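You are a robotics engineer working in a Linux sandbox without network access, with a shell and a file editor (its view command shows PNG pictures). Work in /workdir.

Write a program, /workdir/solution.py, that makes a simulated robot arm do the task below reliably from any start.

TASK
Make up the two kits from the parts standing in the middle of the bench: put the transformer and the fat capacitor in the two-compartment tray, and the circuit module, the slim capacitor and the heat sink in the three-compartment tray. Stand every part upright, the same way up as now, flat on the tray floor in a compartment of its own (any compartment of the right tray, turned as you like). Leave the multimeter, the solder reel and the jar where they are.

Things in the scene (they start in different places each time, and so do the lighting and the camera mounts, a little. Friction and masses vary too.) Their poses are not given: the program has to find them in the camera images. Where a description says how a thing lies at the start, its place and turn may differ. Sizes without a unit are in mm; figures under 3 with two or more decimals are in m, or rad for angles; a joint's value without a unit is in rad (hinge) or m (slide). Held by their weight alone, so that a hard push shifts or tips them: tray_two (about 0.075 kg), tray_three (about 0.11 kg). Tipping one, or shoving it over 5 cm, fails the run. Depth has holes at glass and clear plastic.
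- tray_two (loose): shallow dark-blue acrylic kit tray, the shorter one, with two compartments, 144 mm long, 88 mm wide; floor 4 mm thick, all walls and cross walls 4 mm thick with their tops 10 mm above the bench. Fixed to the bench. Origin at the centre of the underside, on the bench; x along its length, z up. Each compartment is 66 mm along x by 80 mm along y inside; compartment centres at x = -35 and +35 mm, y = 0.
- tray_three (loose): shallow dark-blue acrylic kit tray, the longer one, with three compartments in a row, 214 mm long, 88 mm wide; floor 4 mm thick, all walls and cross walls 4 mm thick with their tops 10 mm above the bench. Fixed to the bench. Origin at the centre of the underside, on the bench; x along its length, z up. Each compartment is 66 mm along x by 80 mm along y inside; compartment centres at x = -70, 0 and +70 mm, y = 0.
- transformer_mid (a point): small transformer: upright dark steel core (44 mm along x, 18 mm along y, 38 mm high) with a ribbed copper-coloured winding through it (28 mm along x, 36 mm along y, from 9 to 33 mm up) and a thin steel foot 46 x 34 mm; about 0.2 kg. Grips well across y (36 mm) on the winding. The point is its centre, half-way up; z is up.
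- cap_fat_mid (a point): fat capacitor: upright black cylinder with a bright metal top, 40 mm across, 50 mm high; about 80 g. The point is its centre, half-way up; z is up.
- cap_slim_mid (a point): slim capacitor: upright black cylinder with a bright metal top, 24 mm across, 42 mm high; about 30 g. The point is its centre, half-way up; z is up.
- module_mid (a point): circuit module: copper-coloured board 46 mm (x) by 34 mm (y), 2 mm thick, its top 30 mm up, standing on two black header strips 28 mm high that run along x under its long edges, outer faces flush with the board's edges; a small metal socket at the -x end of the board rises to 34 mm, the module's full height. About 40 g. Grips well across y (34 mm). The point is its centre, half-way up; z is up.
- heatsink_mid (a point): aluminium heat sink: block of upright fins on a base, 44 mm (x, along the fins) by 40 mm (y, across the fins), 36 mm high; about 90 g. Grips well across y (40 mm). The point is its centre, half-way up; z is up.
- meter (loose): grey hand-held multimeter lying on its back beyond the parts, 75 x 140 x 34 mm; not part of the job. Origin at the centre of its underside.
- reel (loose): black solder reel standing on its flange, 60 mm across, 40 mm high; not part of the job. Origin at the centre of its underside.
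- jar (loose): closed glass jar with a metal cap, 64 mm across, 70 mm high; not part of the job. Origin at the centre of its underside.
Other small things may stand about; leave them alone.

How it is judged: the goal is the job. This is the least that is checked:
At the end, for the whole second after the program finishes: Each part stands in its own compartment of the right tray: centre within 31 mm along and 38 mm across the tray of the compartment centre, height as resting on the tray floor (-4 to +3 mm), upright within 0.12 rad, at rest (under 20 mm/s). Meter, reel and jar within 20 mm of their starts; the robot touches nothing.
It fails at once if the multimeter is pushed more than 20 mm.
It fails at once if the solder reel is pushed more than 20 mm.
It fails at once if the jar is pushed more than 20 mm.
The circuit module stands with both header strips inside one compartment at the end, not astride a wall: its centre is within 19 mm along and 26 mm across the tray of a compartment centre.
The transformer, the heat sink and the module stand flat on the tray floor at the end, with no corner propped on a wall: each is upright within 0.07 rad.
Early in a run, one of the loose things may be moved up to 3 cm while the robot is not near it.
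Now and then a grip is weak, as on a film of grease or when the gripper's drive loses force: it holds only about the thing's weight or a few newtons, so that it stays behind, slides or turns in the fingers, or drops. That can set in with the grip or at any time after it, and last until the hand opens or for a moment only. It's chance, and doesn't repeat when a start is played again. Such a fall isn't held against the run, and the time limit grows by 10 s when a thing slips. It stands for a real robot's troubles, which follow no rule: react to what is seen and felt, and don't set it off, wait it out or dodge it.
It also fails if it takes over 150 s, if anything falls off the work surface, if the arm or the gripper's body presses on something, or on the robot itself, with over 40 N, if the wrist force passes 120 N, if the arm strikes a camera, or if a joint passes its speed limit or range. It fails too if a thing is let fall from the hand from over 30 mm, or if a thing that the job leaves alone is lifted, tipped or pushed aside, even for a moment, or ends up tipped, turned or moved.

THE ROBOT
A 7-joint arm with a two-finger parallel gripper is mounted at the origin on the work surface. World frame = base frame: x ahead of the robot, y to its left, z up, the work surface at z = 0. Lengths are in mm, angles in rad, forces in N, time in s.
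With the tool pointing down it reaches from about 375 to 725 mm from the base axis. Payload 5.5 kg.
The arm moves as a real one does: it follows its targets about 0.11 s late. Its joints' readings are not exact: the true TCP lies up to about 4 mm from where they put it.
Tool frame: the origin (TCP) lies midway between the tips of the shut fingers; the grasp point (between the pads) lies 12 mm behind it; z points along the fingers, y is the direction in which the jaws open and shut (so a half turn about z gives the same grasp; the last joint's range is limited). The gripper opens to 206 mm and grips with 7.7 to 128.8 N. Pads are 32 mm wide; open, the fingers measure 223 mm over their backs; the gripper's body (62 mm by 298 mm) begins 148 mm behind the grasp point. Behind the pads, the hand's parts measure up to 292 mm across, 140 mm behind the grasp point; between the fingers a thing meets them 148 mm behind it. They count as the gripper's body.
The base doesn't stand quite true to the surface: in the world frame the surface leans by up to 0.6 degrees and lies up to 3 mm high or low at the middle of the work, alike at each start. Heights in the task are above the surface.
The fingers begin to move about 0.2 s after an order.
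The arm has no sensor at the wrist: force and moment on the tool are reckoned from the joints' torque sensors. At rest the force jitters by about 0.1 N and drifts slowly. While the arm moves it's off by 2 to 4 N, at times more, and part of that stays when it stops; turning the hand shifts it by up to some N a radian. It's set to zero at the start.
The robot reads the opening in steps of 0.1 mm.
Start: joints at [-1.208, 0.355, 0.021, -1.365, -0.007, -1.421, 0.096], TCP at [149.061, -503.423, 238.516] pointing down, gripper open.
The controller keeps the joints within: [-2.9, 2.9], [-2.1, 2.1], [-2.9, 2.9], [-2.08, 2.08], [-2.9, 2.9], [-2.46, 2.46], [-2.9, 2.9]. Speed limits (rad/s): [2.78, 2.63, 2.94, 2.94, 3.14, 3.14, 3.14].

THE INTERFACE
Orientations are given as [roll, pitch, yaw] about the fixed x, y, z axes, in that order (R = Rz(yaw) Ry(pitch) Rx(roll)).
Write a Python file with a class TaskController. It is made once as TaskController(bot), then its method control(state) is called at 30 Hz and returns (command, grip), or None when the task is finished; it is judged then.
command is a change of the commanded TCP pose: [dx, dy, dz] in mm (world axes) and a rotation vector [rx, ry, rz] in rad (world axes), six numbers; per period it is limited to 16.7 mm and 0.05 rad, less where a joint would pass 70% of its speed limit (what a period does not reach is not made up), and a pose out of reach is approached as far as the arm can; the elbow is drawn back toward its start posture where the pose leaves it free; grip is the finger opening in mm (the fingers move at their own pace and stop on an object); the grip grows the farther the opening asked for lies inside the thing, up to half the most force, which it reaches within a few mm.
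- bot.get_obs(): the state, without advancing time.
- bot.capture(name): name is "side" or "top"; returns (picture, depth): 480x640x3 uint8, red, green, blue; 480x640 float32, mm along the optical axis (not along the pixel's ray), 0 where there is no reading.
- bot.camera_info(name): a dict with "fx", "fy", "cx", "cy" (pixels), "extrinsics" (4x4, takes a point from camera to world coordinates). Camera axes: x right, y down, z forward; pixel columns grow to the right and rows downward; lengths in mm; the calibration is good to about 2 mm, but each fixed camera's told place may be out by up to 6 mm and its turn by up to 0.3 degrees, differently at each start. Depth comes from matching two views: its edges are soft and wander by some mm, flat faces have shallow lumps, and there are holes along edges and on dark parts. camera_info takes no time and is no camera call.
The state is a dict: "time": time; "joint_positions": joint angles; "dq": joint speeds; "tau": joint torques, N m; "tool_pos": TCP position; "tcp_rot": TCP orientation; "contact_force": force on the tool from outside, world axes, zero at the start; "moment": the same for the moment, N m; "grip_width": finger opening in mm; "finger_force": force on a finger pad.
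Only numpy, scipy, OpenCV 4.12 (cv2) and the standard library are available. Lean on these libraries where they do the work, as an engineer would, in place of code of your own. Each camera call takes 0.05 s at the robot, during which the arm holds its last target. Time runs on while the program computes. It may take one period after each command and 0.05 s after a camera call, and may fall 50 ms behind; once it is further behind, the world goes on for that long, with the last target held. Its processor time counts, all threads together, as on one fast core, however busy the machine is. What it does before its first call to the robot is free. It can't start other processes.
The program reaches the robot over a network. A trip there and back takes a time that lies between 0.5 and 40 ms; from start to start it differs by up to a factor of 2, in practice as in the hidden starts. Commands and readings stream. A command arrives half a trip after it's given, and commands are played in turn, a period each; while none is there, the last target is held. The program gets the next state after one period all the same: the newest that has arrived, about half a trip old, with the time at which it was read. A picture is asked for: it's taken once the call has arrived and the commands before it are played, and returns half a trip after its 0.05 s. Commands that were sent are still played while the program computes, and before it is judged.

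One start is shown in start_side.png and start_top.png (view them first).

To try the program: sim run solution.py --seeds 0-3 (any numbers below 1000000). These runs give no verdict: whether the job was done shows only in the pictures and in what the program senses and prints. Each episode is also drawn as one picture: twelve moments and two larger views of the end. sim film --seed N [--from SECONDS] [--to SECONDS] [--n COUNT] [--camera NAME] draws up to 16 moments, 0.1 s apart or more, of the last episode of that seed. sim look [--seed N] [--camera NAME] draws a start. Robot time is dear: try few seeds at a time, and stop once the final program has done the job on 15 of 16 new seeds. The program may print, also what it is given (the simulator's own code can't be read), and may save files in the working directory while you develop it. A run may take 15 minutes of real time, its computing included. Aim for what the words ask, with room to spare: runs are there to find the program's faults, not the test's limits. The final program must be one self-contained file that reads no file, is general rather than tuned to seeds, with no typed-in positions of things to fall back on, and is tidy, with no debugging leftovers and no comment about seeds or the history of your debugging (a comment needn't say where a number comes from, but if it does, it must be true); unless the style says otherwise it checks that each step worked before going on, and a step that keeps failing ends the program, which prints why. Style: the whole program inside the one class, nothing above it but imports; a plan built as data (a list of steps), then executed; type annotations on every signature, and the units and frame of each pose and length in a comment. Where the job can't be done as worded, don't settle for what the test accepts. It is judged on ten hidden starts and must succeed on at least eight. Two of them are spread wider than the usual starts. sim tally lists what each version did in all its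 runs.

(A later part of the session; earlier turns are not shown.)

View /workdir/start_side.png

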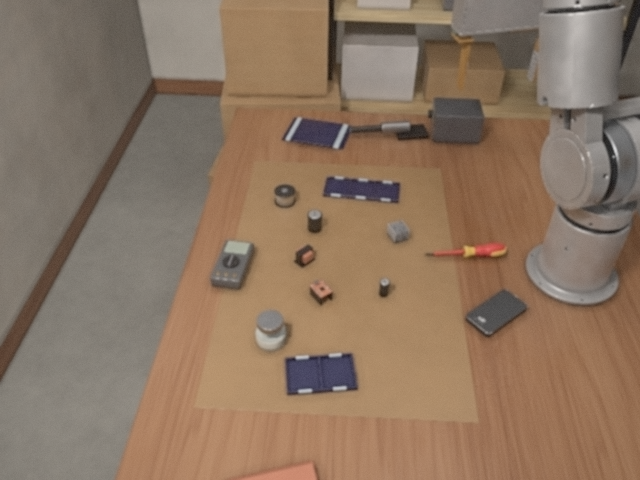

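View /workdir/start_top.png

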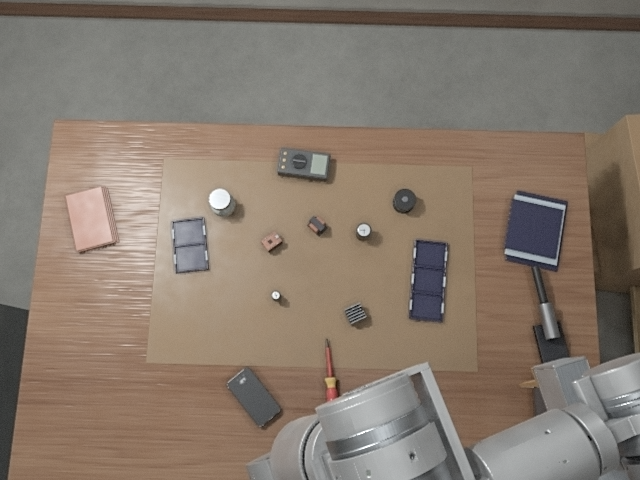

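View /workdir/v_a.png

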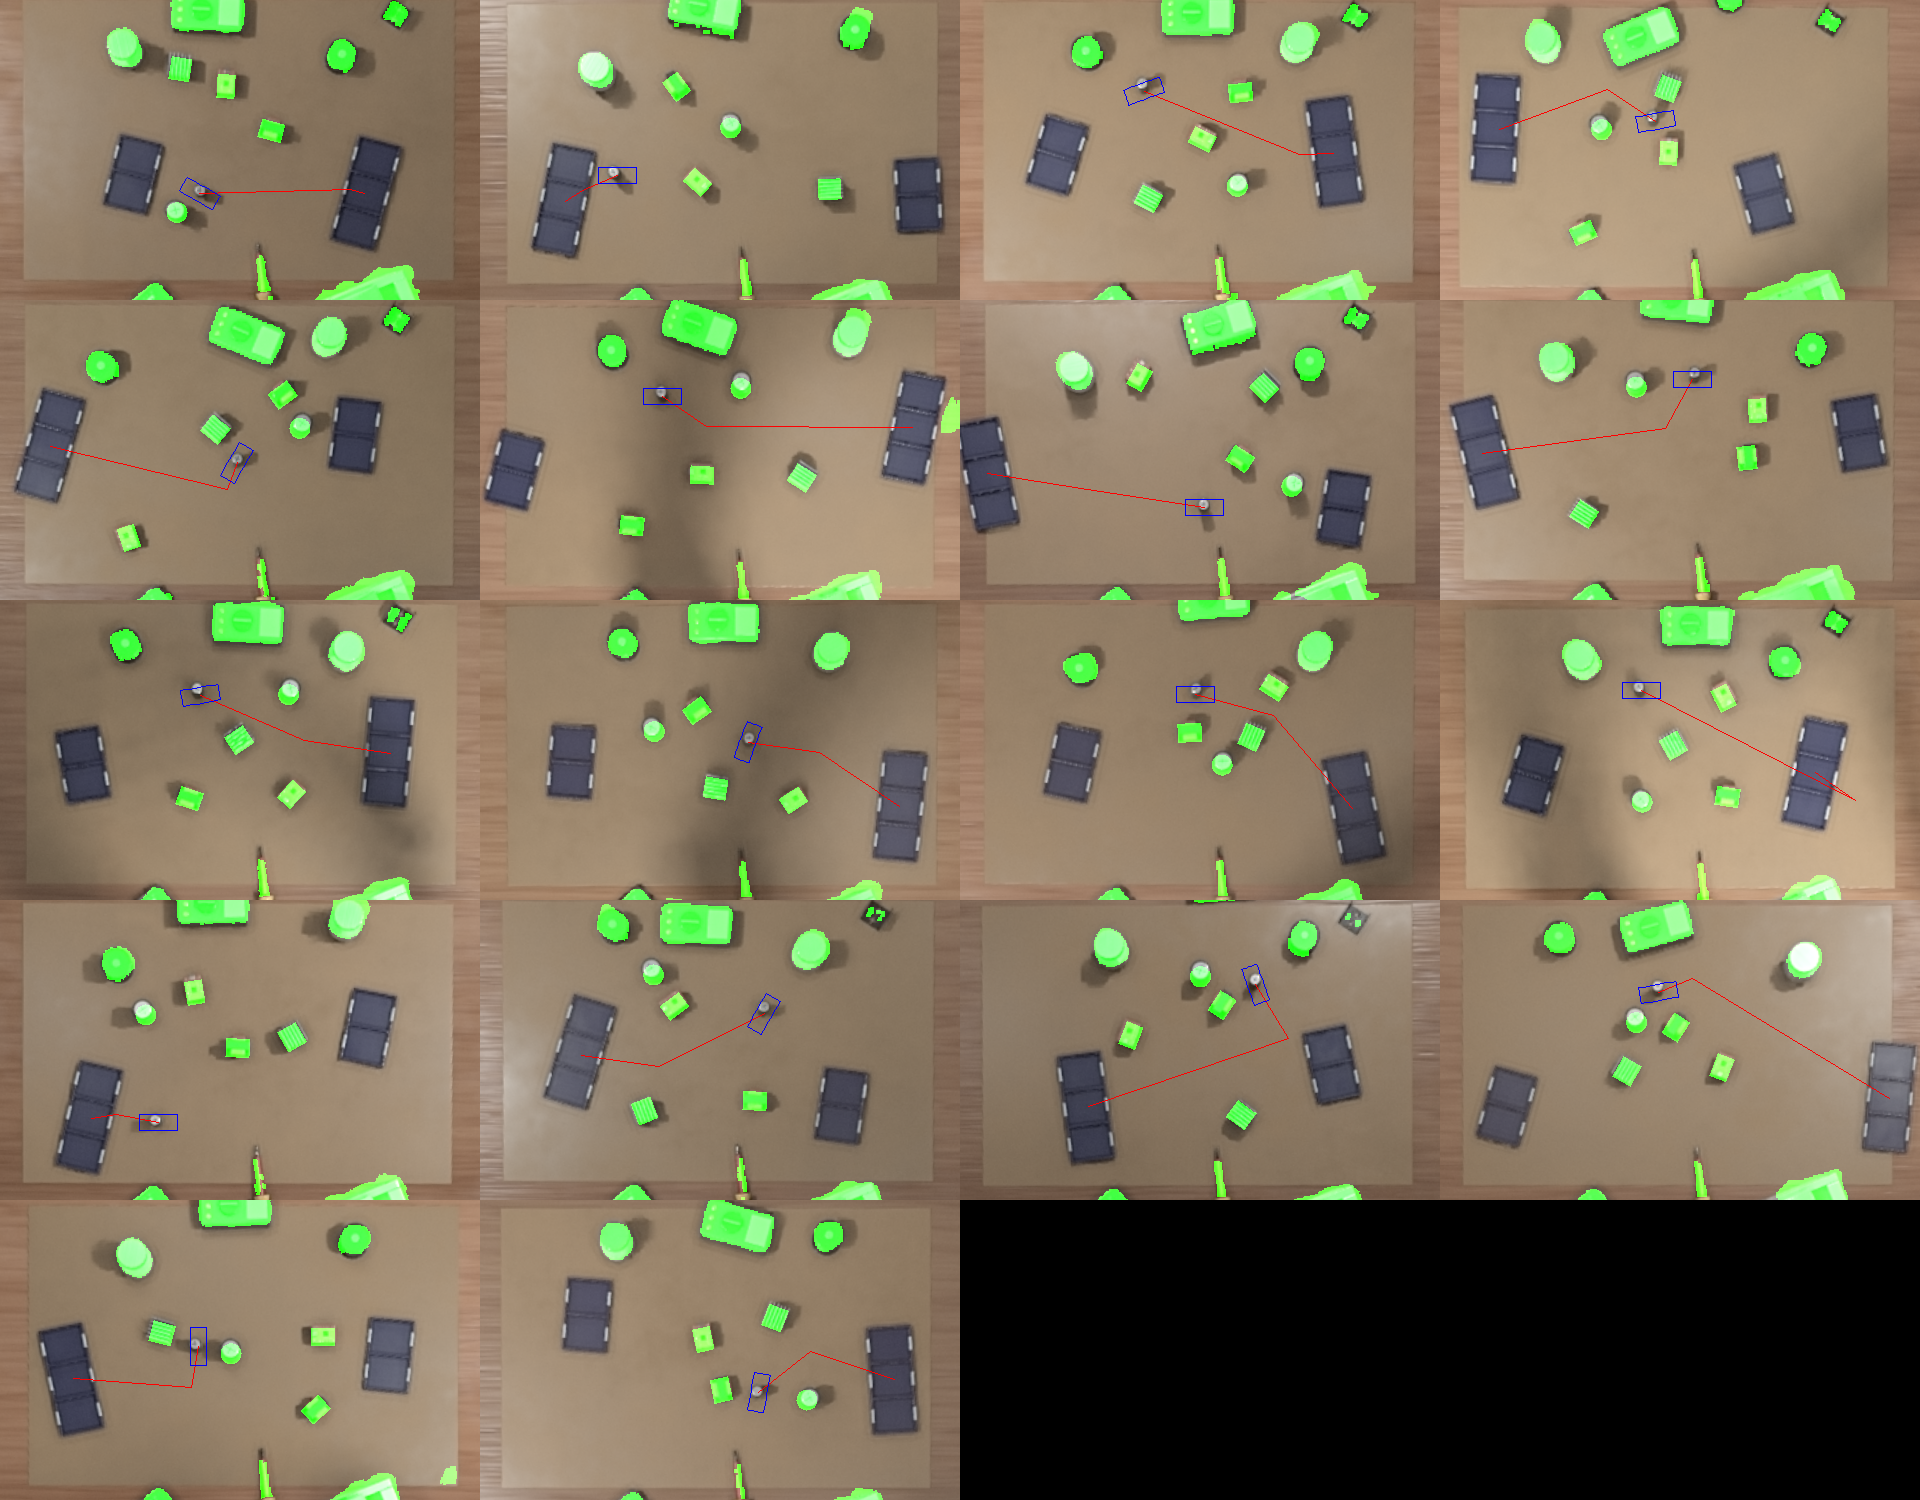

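```bash
cd /workdir; cat solution.py devtail.py > dev.py; time sim run dev.py --seeds 0-3
```

```text
seed 0: stopped at 105.60 s: the program stopped with an error, or used up its computing time (105.6 s, 4.02 s of it while the program computed)
  peaks (forces smoothed over 0.04 s; joint_speed as a share of its limit): {'wrist_N': 33.56, 'joint_speed': 0.33}
  printed:
    Traceback (most recent call last):
      File "/workdir/dev.py", line 782, in control
        pickle.dump(dict(log=s.log,caps=s.caps,info={c:s.rb.camera_info(c) for c in('top','side')},ev=[(t,{k:dict(xy=v.xy,yaw=v.yaw) for k,v in e.items()}) for t,e in s.ev]),open(n,'wb')); print(n)
        ~~~~~~~~~~~^^^^^^^^^^^^^^^^^^^^^^^^^^^^^^^^^^^^^^^^^^^^^^^^^^^^^^^^^^^^^^^^^^^^^^^^^^^^^^^^^^^^^^^^^^^^^^^^^^^^^^^^^^^^^^^^^^^^^^^^^^^^^^^^^^^^^^^^^^^^^^^^^^^^^^^^^^^^^^^^^^^^^^^^
    OSError: [Errno 27] File too large
    1.9 look circ:0.77 fat :0.90 heat:0.94 slim:0.84 tran:0.93 off [ 3.1 -1.1] 4.0 placed []
    5.3 s, slim capacitor: something on the bench has moved
    9.2 look circ:0.77 fat :0.90 heat:0.94 slim:0.84 tran:0.93 off [ 3.1 -1.1] 4.0 placed []
    14.8 s, slim capacitor: the fingers closed to 24.0 mm on a 24 mm part
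    19.7 look circ:0.77 fat :0.91 heat:0.94 slim:0.85 tran:0.93 off [ 3.1 -1.1] 4.0 placed []
       slim capacitor at [668.2 112.8  15.6] w 23.1 F 49.0 | carry z 100 F 49.0 | down [ 542.2 -267.8   19.2] firm True
    37.9 look circ:0.77 fat :0.90 heat:0.94 slim:0.82 tran:0.93 off [ 6.6 -1.8] 2.8 placed [('slim', 4, -5)]
       fat capacitor at [480.2 -61.4  15.4] w 39.3 F 52.6 | carry z 63 F 52.8 | down [565.  275.3  12.6] firm False
    55.8 look circ:0.77 fat :0.88 heat:0.94 slim:0.82 tran:0.93 off [ 6.6 -1.8] 2.8 placed [('fat ', 0, -3), ('slim', 4, -5)]
       circuit module at [563.8  -4.   15.4] w 33.7 F 64.4 | carry z 47 F 64.4 | down [ 469.2 -276.2   18.9] firm True
    72.0 look circ:0.95 fat :0.88 heat:0.94 slim:0.83 tran:0.93 off [ 7.1 -1.2] 2.6 placed [('fat ', 0, -3), ('slim', 4, -4), ('circ', 1, -3)]
       transformer at [655.5 -81.2  13.9] w 35.7 F 64.3 | carry z 51 F 64.3 | down [497.3 294.6  14.7] firm True
    88.8 look circ:0.95 fat :0.88 heat:0.94 slim:0.83 tran:0.91 off [ 7.5 -0. ] 2.6 placed [('tran', 0, -5), ('fat ', 0, -3), ('slim', 4, -5), ('circ', 1, -3)]
       heat sink at [444.1 101.6  15.4] w 39.9 F 63.7 | carry z 49 F 63.7 | down [ 607.3 -258.4   21.4] firm True
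    105.6 look circ:0.95 fat :0.88 heat:0.92 slim:0.83 tran:0.91 off [7.8 0.3] 2.5 placed [('heat', 1, -4), ('tran', 0, -4), ('fat ', 0, -3), ('slim', 4, -5), ('circ', 1, -3)]
    Both kits are made up.
seed 1: ran (89.7 s, 3.62 s of it while the program computed)
  peaks (forces smoothed over 0.04 s; joint_speed as a share of its limit): {'wrist_N': 51.79, 'joint_speed': 0.36}
  printed:
    2.0 look circ:0.83 fat :0.86 heat:0.97 slim:0.83 tran:0.94 off [-1.3  4.8] 4.0 placed []
       slim capacitor at [607.8  48.2  15.4] w 23.1 F 49.0 | carry z 55 F 4.7 | down [592.1 361.3  12.6] firm False
    19.6 look circ:0.83 fat :0.86 heat:0.97 slim:0.86 tran:0.92 off [-1.3  4.8] 4.0 placed [('slim', 3, -9)]
       fat capacitor at [591.1 150.5  15.6] w 39.3 F 52.7 | carry z 63 F 52.7 | down [ 427.9 -182.8   18.8] firm True
    37.1 look circ:0.83 fat :0.88 heat:0.97 slim:0.86 tran:0.92 off [-2.5  9. ] 2.8 placed [('fat ', 2, 3), ('slim', 3, -9)]
       transformer at [377.9 165.4  15.3] w 35.7 F 64.2 | carry z 51 F 64.2 | down [ 496.8 -168.6   20.9] firm True
    54.8 look circ:0.83 fat :0.87 heat:0.97 slim:0.87 tran:0.91 off [-2.2  9.6] 2.6 placed [('tran', 2, -3), ('fat ', 2, 4), ('slim', 1, -7)]
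       circuit module at [544.8  11.6  15.6] w 33.7 F 64.4 | carry z 47 F 64.4 | down [663.5 353.2  19.6] firm True
    71.3 look circ:0.92 fat :0.87 heat:0.97 slim:0.84 tran:0.91 off [-2.1 11. ] 1.6 placed [('tran', 2, -2), ('fat ', 2, 2), ('slim', 0, -8), ('circ', -2, -3)]
       heat sink at [673.5  11.8  15.5] w 39.8 F 64.2 | carry z 49 F 64.2 | down [522.6 358.8  17.2] firm True
    88.2 look circ:0.92 fat :0.87 heat:0.89 slim:0.82 tran:0.91 off [-1.9 11.6] 1.6 placed [('heat', -1, -4), ('tran', 2, -2), ('fat ', 2, 2), ('slim', 2, -8), ('circ', -2, -3)]
    Both kits are made up.
    /workdir/runs/18767044.pkl
seed 2: stopped at 104.49 s: the program stopped with an error, or used up its computing time (104.49 s, 4.25 s of it while the program computed)
  peaks (forces smoothed over 0.04 s; joint_speed as a share of its limit): {'wrist_N': 38.65, 'joint_speed': 0.41}
  printed:
    Traceback (most recent call last):
      File "/workdir/dev.py", line 782, in control
        pickle.dump(dict(log=s.log,caps=s.caps,info={c:s.rb.camera_info(c) for c in('top','side')},ev=[(t,{k:dict(xy=v.xy,yaw=v.yaw) for k,v in e.items()}) for t,e in s.ev]),open(n,'wb')); print(n)
        ~~~~~~~~~~~^^^^^^^^^^^^^^^^^^^^^^^^^^^^^^^^^^^^^^^^^^^^^^^^^^^^^^^^^^^^^^^^^^^^^^^^^^^^^^^^^^^^^^^^^^^^^^^^^^^^^^^^^^^^^^^^^^^^^^^^^^^^^^^^^^^^^^^^^^^^^^^^^^^^^^^^^^^^^^^^^^^^^^^^
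    OSError: [Errno 27] File too large
    1.9 look circ:0.84 fat :0.95 heat:0.95 slim:0.91 tran:0.90 off [-1.1 -3.1] 4.0 placed []
    5.0 s, slim capacitor: something on the bench has moved
    9.1 look circ:0.76 fat :0.96 heat:0.92 slim:0.92 tran:0.90 off [-1.1 -3.1] 4.0 placed []
       slim capacitor at [465.4  79.9  15.4] w 23.1 F 48.9 | carry z 55 F 48.9 | down [ 463.5 -250.2   13.5] firm False
    24.9 look circ:0.77 fat :0.95 heat:0.94 slim:0.83 tran:0.91 off [-1.1 -3.1] 4.0 placed [('slim', -11, -15)]
       fat capacitor at [426.  128.1  15.4] w 39.2 F 49.2 | carry z 63 F 49.2 | down [534.6 206.1  20. ] firm True
    41.1 look circ:0.75 fat :0.87 heat:0.91 slim:0.84 tran:0.90 off [8.3 0.7] 2.7 placed [('fat ', -13, 2), ('slim', -12, -14)]
       fat capacitor at [536.3 196.6  19.5] w 39.3 F 52.7 | carry z 63 F 52.7 | down [524.3 202.   19.3] firm True
    55.9 look circ:0.77 fat :0.84 heat:0.91 slim:0.85 tran:0.90 off [9.6 2.5] 1.7 placed [('fat ', 1, -2), ('slim', -11, -15)]
       circuit module at [675.4  49.4  15.7] w 33.7 F 64.4 | carry z 47 F 64.4 | down [ 520.2 -273.9   18.4] firm True
    72.2 look circ:0.94 fat :0.84 heat:0.92 slim:0.84 tran:0.89 off [11.   2.4] 1.5 placed [('fat ', 1, -2), ('slim', -13, -14), ('circ', -6, 2)]
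       transformer at [576.5 -66.4  15.3] w 35.7 F 64.4 | carry z 51 F 64.4 | down [454.6 216.6  22.6] firm True
    88.8 look circ:0.94 fat :0.83 heat:0.92 slim:0.85 tran:0.88 off [10.9  2.3] 1.4 placed [('fat ', 1, -4), ('slim', -12, -14), ('tran', 0, -4), ('circ', -6, 2)]
       heat sink at [701.8 115.   15.3] w 39.8 F 64.2 | carry z 49 F 64.2 | down [ 382.4 -235.4   16.5] firm True
    104.5 look circ:0.94 fat :0.84 heat:0.88 slim:0.86 tran:0.90 off [10.4  1.5] 1.1 placed [('fat ', 1, -2), ('heat', 1, 3), ('slim', -11, -14), ('tran', 0, -4), ('circ', -5, 2)]
    Both kits are made up.
seed 3: stopped at 114.12 s: the program stopped with an error, or used up its computing time (114.12 s, 8.91 s of it while the program computed)
  peaks (forces smoothed over 0.04 s; joint_speed as a share of its limit): {'wrist_N': 21.81, 'joint_speed': 0.38}
  printed:
    Traceback (most recent call last):
      File "/workdir/dev.py", line 782, in control
        pickle.dump(dict(log=s.log,caps=s.caps,info={c:s.rb.camera_info(c) for c in('top','side')},ev=[(t,{k:dict(xy=v.xy,yaw=v.yaw) for k,v in e.items()}) for t,e in s.ev]),open(n,'wb')); print(n)
        ~~~~~~~~~~~^^^^^^^^^^^^^^^^^^^^^^^^^^^^^^^^^^^^^^^^^^^^^^^^^^^^^^^^^^^^^^^^^^^^^^^^^^^^^^^^^^^^^^^^^^^^^^^^^^^^^^^^^^^^^^^^^^^^^^^^^^^^^^^^^^^^^^^^^^^^^^^^^^^^^^^^^^^^^^^^^^^^^^^^
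    OSError: [Errno 27] File too large
    2.5 look circ:0.85 fat :0.92 heat:0.95 slim:0.92 tran:0.92 off [0.7 0.7] 4.0 placed []
       slim capacitor at [499.  205.6  15.4] w 23.1 F 49.0 | carry z 55 F 49.0 | down [448.  309.1  18.5] firm True
    18.9 look circ:0.86 fat :0.92 heat:0.94 slim:0.87 tran:0.91 off [ 3.  -1.2] 2.7 placed [('slim', -4, 5)]
       fat capacitor at [590.2 -21.4  15.7] w 39.3 F 52.7 | carry z 63 F 52.7 | down [ 420.9 -397.5   23.1] firm True
    33.6 look circ:0.85 fat :0.86 heat:0.94 slim:0.86 tran:0.91 off [ 1.8 -4.8] 2.1 placed [('slim', -4, 6), ('fat ', 1, -7)]
       circuit module at [483.5  47.9  15.4] w 33.7 F 64.4 | carry z 47 F 64.4 | down [515.1 299.7  24.6] firm True
    49.1 look circ:0.94 fat :0.85 heat:0.94 slim:0.85 tran:0.91 off [ 2.3 -4.5] 1.8 placed [('slim', -4, 6), ('fat ', 1, -7), ('circ', -2, 0)]
       transformer at [653.6  90.1  15.6] w 35.7 F 64.4 | carry z 51 F 64.4 | down [ 491.3 -389.3   19. ] firm True
    65.9 look circ:0.94 fat :0.83 heat:0.94 slim:0.86 tran:0.93 off [ 3.7 -4. ] 1.5 placed [('slim', -4, 5), ('fat ', 2, -8), ('tran', 4, -4), ('circ', -2, 0)]
       heat sink at [ 465.9 -214.8   14.7] w 39.8 F 64.3 | carry z 49 F 64.3 | down [376.8 326.6  15.7] firm True
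    83.6 look circ:0.94 fat :0.83 heat:0.76 slim:0.83 tran:0.93 off [ 3.7 -4. ] 1.5 placed [('slim', -3, 5), ('fat ', 2, -8), ('tran', 4, -4), ('circ', -1, 0)]
    87.2 s, heat sink: the fingers closed to 38.0 mm on a 40 mm part
    91.3 look circ:0.94 fat :0.84 heat:0.76 slim:0.83 tran:0.93 off [ 3.7 -4. ] 1.5 placed [('slim', -3, 5), ('fat ', 1, -8), ('tran', 4, -4), ('circ', -2, 0)]
    95.1 s, heat sink: the fingers closed to 38.0 mm on a 40 mm part
    98.9 look circ:0.94 fat :0.85 heat:0.76 slim:0.82 tran:0.93 off [ 3.7 -4. ] 1.5 placed [('slim', -3, 5), ('fat ', 2, -8), ('tran', 4, -4), ('circ', -2, 0)]
    102.7 s, heat sink: the fingers closed to 38.0 mm on a 40 mm part
    106.6 look circ:0.94 fat :0.84 heat:0.76 slim:0.82 tran:0.93 off [ 3.7 -4. ] 1.5 placed [('slim', -3, 5), ('fat ', 2, -8), ('tran', 4, -4), ('circ', -2, 0)]
    110.3 s, heat sink: the fingers closed to 38.0 mm on a 40 mm part
    114.0 look circ:0.94 fat :0.83 heat:0.77 slim:0.83 tran:0.93 off [ 3.7 -4. ] 1.5 placed [('slim', -3, 5), ('fat ', 1, -8), ('tran', 4, -4), ('circ', -2, 0)]
    Stopped: 5 tries at the heat sink failed, last because the fingers closed to 38.0 mm on a 40 mm part
seed 0 drawn, picture: /workdir/pics/film_24_0.png
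seed 1 drawn, picture: /workdir/pics/film_24_1.png
seed 2 drawn, picture: /workdir/pics/film_24_2.png
seed 3 drawn, picture: /workdir/pics/film_24_3.png
4 run

real	2m3.142s
user	0m0.046s
sys	0m0.012s
```

View /workdir/pics/film_24_3.png

```bash
cd /workdir; ls -la runs; python3 -c "import matplotlib; print(matplotlib.__version__)"; cat > f1.py <<'E'
import pickle,sys,numpy as np
d=pickle.load(open(sys.argv[1],'rb'));L=d['log']
import itertools
for k,g in itertools.groupby(L,key=lambda x:x[1]):
    g=list(g);print(k,round(g[0][0],1),round(g[-1][0]-g[0][0],1),end='; ')
print()
for k,g in itertools.groupby(L,key=lambda x:x[1] in('_set_down','_release')):
    g=list(g)
    if k: print('DOWN',' '.join(f"{x[4]['tool_pos'][2]:.1f}:{x[4]['contact_force'][2]:.1f}" for x in g[::2]))
for k,g in itertools.groupby(L,key=lambda x:x[1] in('_grip',)):
    g=list(g)
    if k: print('GRIP',' '.join(f"{x[4]['grip_width']:.1f}:{x[4]['finger_force']:.0f}" for x in g))
print([(round(x[0],1),round(x[4]['finger_force']),x[4]['grip_width']) for x in L if 5<x[0]<16][::5])
E
python3 f1.py runs/18767044.pkl
```

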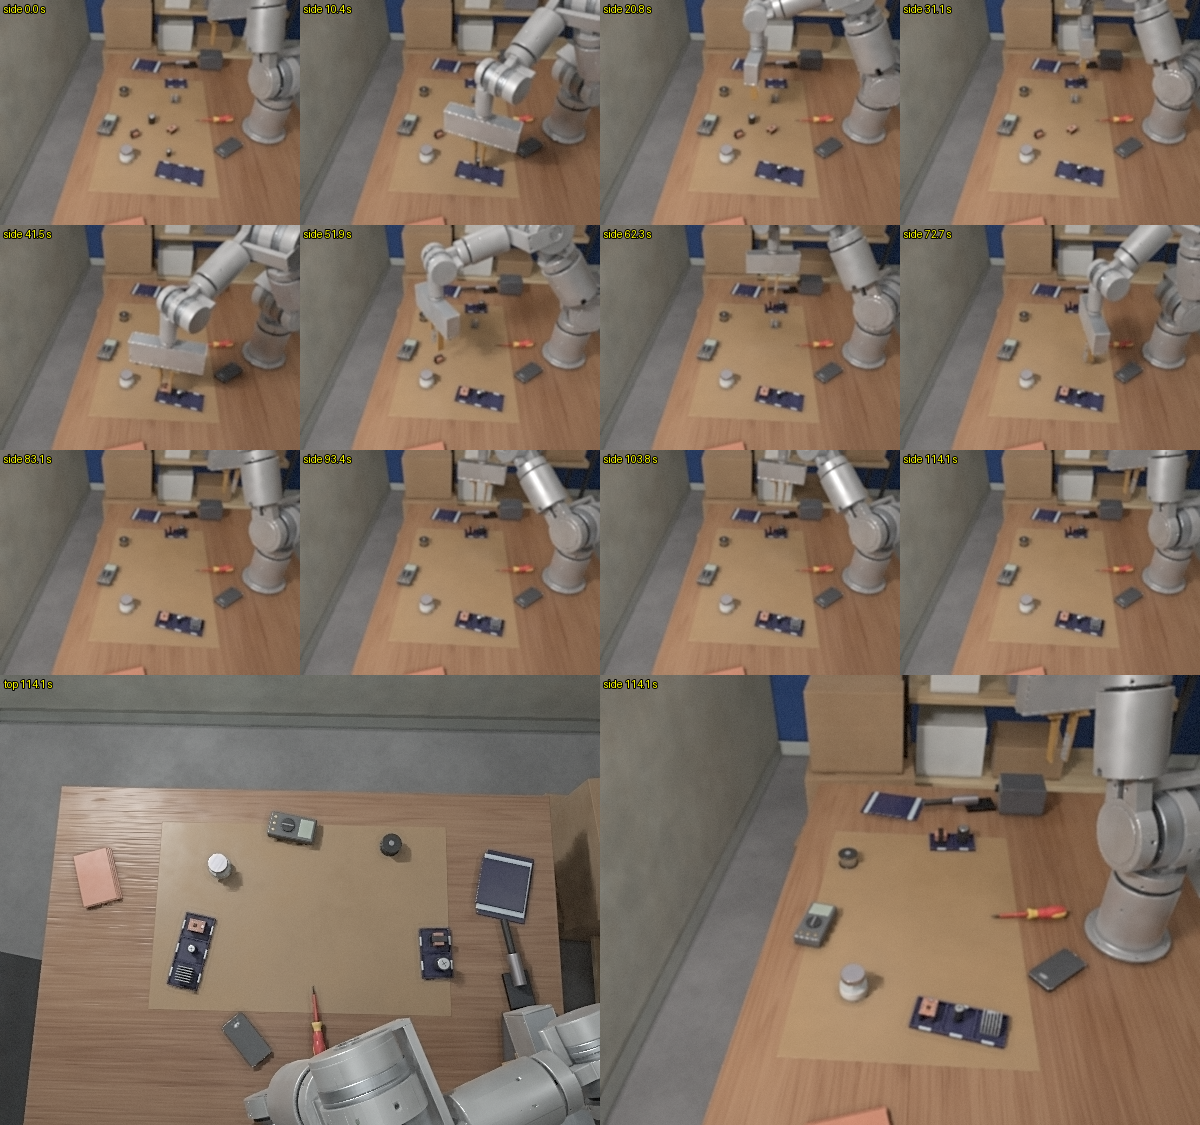

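```text
total 252100
drwxr-xr-x 2 agent agent     4096 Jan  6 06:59 .
drwxr-xr-x 6 agent agent     4096 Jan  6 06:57 ..
-rw-r--r-- 1 agent agent 56814715 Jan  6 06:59 18767044.pkl
-rw-r--r-- 1 agent agent 67108864 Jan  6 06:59 18787033.pkl
-rw-r--r-- 1 agent agent 67108864 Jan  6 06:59 18796271.pkl
-rw-r--r-- 1 agent agent 67108864 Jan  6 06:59 18799543.pkl
_look 0.0 0.0; _travel 2.0 3.0; _check_undisturbed 5.0 0.0; _descend 5.2 1.5; _grip 6.8 0.6; _carry 7.4 3.1; _set_down 10.6 3.4; _release 14.0 0.6; _rise 14.7 1.0; _travel 15.7 3.3; _look 19.1 0.0; _travel 19.6 3.2; _check_undisturbed 22.9 0.0; _descend 23.0 1.3; _grip 24.3 0.6; _carry 25.0 3.7; _set_down 28.7 2.7; _release 31.4 0.6; _rise 32.1 0.9; _travel 33.0 3.4; _look 36.5 0.0; _travel 37.1 3.9; _check_undisturbed 41.1 0.0; _descend 41.3 1.6; _grip 42.9 0.5; _carry 43.4 3.1; _set_down 46.6 2.3; _release 48.9 0.6; _rise 49.5 0.9; _travel 50.5 3.8; _look 54.3 0.0; _travel 54.8 2.7; _check_undisturbed 57.6 0.0; _descend 57.8 1.3; _grip 59.1 0.5; _carry 59.6 3.5; _set_down 63.1 2.3; _release 65.5 0.6; _rise 66.1 0.9; _travel 67.1 3.6; _look 70.7 0.0; _travel 71.3 2.9; _check_undisturbed 74.2 0.0; _descend 74.4 1.3; _grip 75.7 0.5; _carry 76.3 3.5; _set_down 79.8 2.8; _release 82.6 0.6; _rise 83.2 1.0; _travel 84.2 3.3; _look 87.6 0.6; 
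DOWN 55.7:-0.1 55.8:-0.3 55.6:-0.3 55.4:-0.6 55.1:-0.1 54.4:0.3 52.6:-0.1 50.2:0.6 47.3:0.4 43.6:0.8 39.3:0.8 34.9:0.5 31.1:0.3 28.3:0.1 26.7:0.3 25.8:-0.0 25.4:-0.1 25.2:-0.1 25.3:-0.4 25.6:-0.5 26.0:-0.2 25.9:-0.1 25.5:-0.4 24.9:-0.0 24.3:0.2 23.8:0.3 23.3:0.8 23.0:1.2 22.6:1.1 22.1:1.4 21.7:1.5 21.2:1.4 20.7:1.4 20.2:1.3 19.8:1.3 19.3:1.6 18.9:1.4 18.4:2.0 18.0:2.5 17.5:2.5 17.1:2.5 16.6:2.7 16.1:2.8 15.6:2.6 15.1:2.4 14.7:2.4 14.2:2.0 13.7:1.9 13.3:1.7 12.8:1.8 12.4:1.8 12.3:3.0 12.3:1.1 12.4:1.1 12.4:1.3 12.5:1.2 12.5:1.3 12.4:1.2 12.4:1.2
DOWN 64.2:-1.1 63.7:-1.3 63.6:-1.3 63.5:-1.0 63.2:-1.1 62.3:-0.9 60.8:-0.5 58.6:0.1 55.3:0.5 51.1:0.1 46.6:0.7 42.4:0.7 38.6:0.6 35.1:0.3 31.8:-0.1 29.0:-0.4 27.1:-1.0 26.2:-0.1 26.0:-0.2 26.1:0.0 26.2:-0.1 26.1:-0.3 25.9:-0.4 25.5:-0.4 25.1:-0.5 24.7:-0.4 24.4:-0.7 24.0:-0.7 23.6:-0.6 23.2:-0.6 22.7:-0.3 22.3:-0.4 21.8:-0.3 21.4:-0.4 20.9:-0.4 20.5:-0.3 20.0:-0.2 19.5:-0.1 19.1:-0.2 18.8:27.6 18.9:7.6 19.1:-0.4 19.2:-0.4 19.4:0.3 19.4:0.2 19.3:0.2 19.3:0.1 19.2:0.2 19.2:0.2
DOWN 51.4:-1.7 51.1:-1.5 51.1:-1.5 51.1:-1.5 50.9:-1.2 50.5:-1.3 49.5:-0.5 47.4:-0.4 43.9:-0.7 39.5:-1.7 35.0:-1.7 31.0:-1.2 28.2:-1.3 26.5:-1.2 26.1:-0.6 26.0:-0.7 25.9:-0.6 25.8:-0.5 25.6:-0.4 25.4:-0.5 25.1:-0.1 24.8:-0.3 24.5:-0.2 24.3:-0.2 24.0:-0.1 23.8:-0.1 23.6:-0.2 23.3:-0.2 23.1:-0.2 22.8:-0.1 22.4:-0.1 21.7:-0.2 21.0:26.3 20.9:48.4 20.9:49.8 20.9:51.6 20.8:23.9 20.6:0.6 20.6:2.3 20.5:1.6 20.5:1.6 20.4:1.6
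DOWN 46.7:-1.7 47.5:-2.3 47.5:-2.1 47.4:-1.8 47.0:-1.6 46.1:-1.0 44.3:-0.4 41.9:-0.4 39.2:-0.2 36.6:-0.0 34.2:0.3 31.9:0.1 29.8:-0.6 28.2:-0.3 27.4:-0.1 26.9:0.3 26.4:0.5 25.7:1.1 25.0:1.3 24.2:1.4 23.4:1.3 22.6:1.1 21.9:1.1 21.3:0.9 21.3:1.1 21.5:0.9 21.7:0.9 21.7:1.0 21.5:0.7 21.1:0.7 20.7:0.9 20.2:0.7 19.7:1.6 19.6:11.2 19.6:3.6 19.8:0.5 19.9:0.7 20.0:1.2 19.9:1.0 19.9:1.0 19.9:1.0 19.9:0.9 20.0:0.8
DOWN 49.0:0.1 47.6:-0.2 48.2:-0.2 48.9:-0.2 49.0:-0.1 48.3:0.2 46.8:-0.3 45.1:-0.1 43.0:0.5 39.7:0.3 35.5:-0.6 31.2:-0.6 28.1:-1.3 26.4:-0.6 26.0:-0.2 25.7:-0.0 25.4:-0.1 25.0:0.0 24.5:-0.0 24.0:0.2 23.4:0.2 23.1:0.2 23.1:0.3 23.2:0.1 23.2:0.2 23.1:0.2 22.7:-0.0 22.3:0.2 21.8:0.3 21.4:0.3 21.0:0.2 20.6:0.1 20.2:0.2 19.8:0.4 19.4:0.3 19.0:0.3 18.6:0.4 18.2:0.1 17.9:-0.1 17.5:-0.1 17.2:15.2 17.2:32.1 17.2:13.6 17.3:8.6 17.3:8.6 17.1:0.4 16.8:0.4 16.7:0.1 16.8:0.1 17.2:-0.1
GRIP 52.0:0 52.0:0 52.0:0 52.0:0 52.0:0 52.0:0 52.0:0 51.7:0 47.8:0 41.6:0 34.2:0 28.1:0 25.0:0 23.5:17 23.2:43 23.1:48 23.1:49 23.1:49 23.1:49
GRIP 68.1:0 68.1:0 68.1:0 68.1:0 68.1:0 68.1:0 68.1:0 67.6:0 63.9:0 57.7:0 50.3:0 44.1:0 41.0:0 39.6:20 39.3:47 39.3:52 39.3:53 39.3:53 39.3:53
GRIP 60.0:0 60.0:0 60.0:0 60.0:0 60.0:0 60.0:0 60.0:0 59.7:0 55.9:0 49.6:0 42.6:0 38.2:0 36.2:9 35.7:61 35.7:64 35.7:64
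GRIP 56.0:0 56.0:0 56.0:0 56.0:0 56.0:0 56.0:0 56.0:0 55.6:0 51.8:0 45.7:0 39.1:0 35.5:0 33.9:29 33.7:64 33.7:64 33.7:64
GRIP 58.0:0 58.0:0 58.0:0 58.0:0 58.0:0 58.0:0 58.0:0 57.7:0 53.8:0 47.6:0 42.8:0 40.3:0 39.8:64 39.8:64 39.8:64 39.8:64
[(5.0, 0, 52.002), (5.3, 0, 52.002), (5.5, 0, 52.002), (5.7, 0, 52.002), (5.8, 0, 52.002), (6.0, 0, 52.002), (6.2, 0, 52.002), (6.3, 0, 52.002), (6.5, 0, 52.002), (6.7, 0, 52.002), (6.8, 0, 52.002), (7.0, 0, 51.681), (7.2, 0, 25.038), (7.3, 49, 23.112000000000002), (7.5, 49, 23.112000000000002), (7.7, 5, 23.861), (7.8, 5, 23.861), (8.0, 5, 23.861), (8.2, 5, 23.861), (8.3, 5, 23.861), (8.5, 5, 23.861), (8.7, 5, 23.861), (8.8, 5, 23.861), (9.0, 5, 23.861), (9.2, 5, 23.861), (9.3, 5, 23.861), (9.5, 5, 23.861), (9.7, 5, 23.861), (9.8, 5, 23.861), (10.0, 5, 23.861), (10.2, 5, 23.861), (10.3, 5, 23.861), (10.5, 5, 23.861), (10.8, 5, 23.861), (11.0, 5, 23.861), (11.2, 5, 23.861), (11.3, 5, 23.861), (11.5, 5, 23.861), (11.7, 5, 23.861), (11.8, 5, 23.861), (12.0, 5, 23.861), (12.2, 5, 23.861), (12.3, 5, 23.861), (12.5, 5, 23.861), (12.7, 5, 23.861), (12.8, 5, 23.861), (13.0, 5, 23.861), (13.2, 5, 23.861), (13.3, 5, 23.861), (13.5, 5, 23.861), (13.7, 5, 23.861), (13.8, 5, 23.861), (14.0, 5, 23.861), (14.2, 46, 23.219), (14.3, 0, 31.244), (14.5, 0, 34.989), (14.7, 0, 35.096000000000004), (14.8, 0, 35.096000000000004), (15.0, 0, 35.096000000000004), (15.2, 0, 35.096000000000004), (15.3, 0, 35.096000000000004), (15.5, 0, 35.096000000000004), (15.7, 0, 35.096000000000004), (15.8, 0, 35.096000000000004), (16.0, 0, 35.096000000000004)]
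Traceback (most recent call last):
  File "<string>", line 1, in <module>
    import matplotlib; print(matplotlib.__version__)
    ^^^^^^^^^^^^^^^^^
ModuleNotFoundError: No module named 'matplotlib'
```

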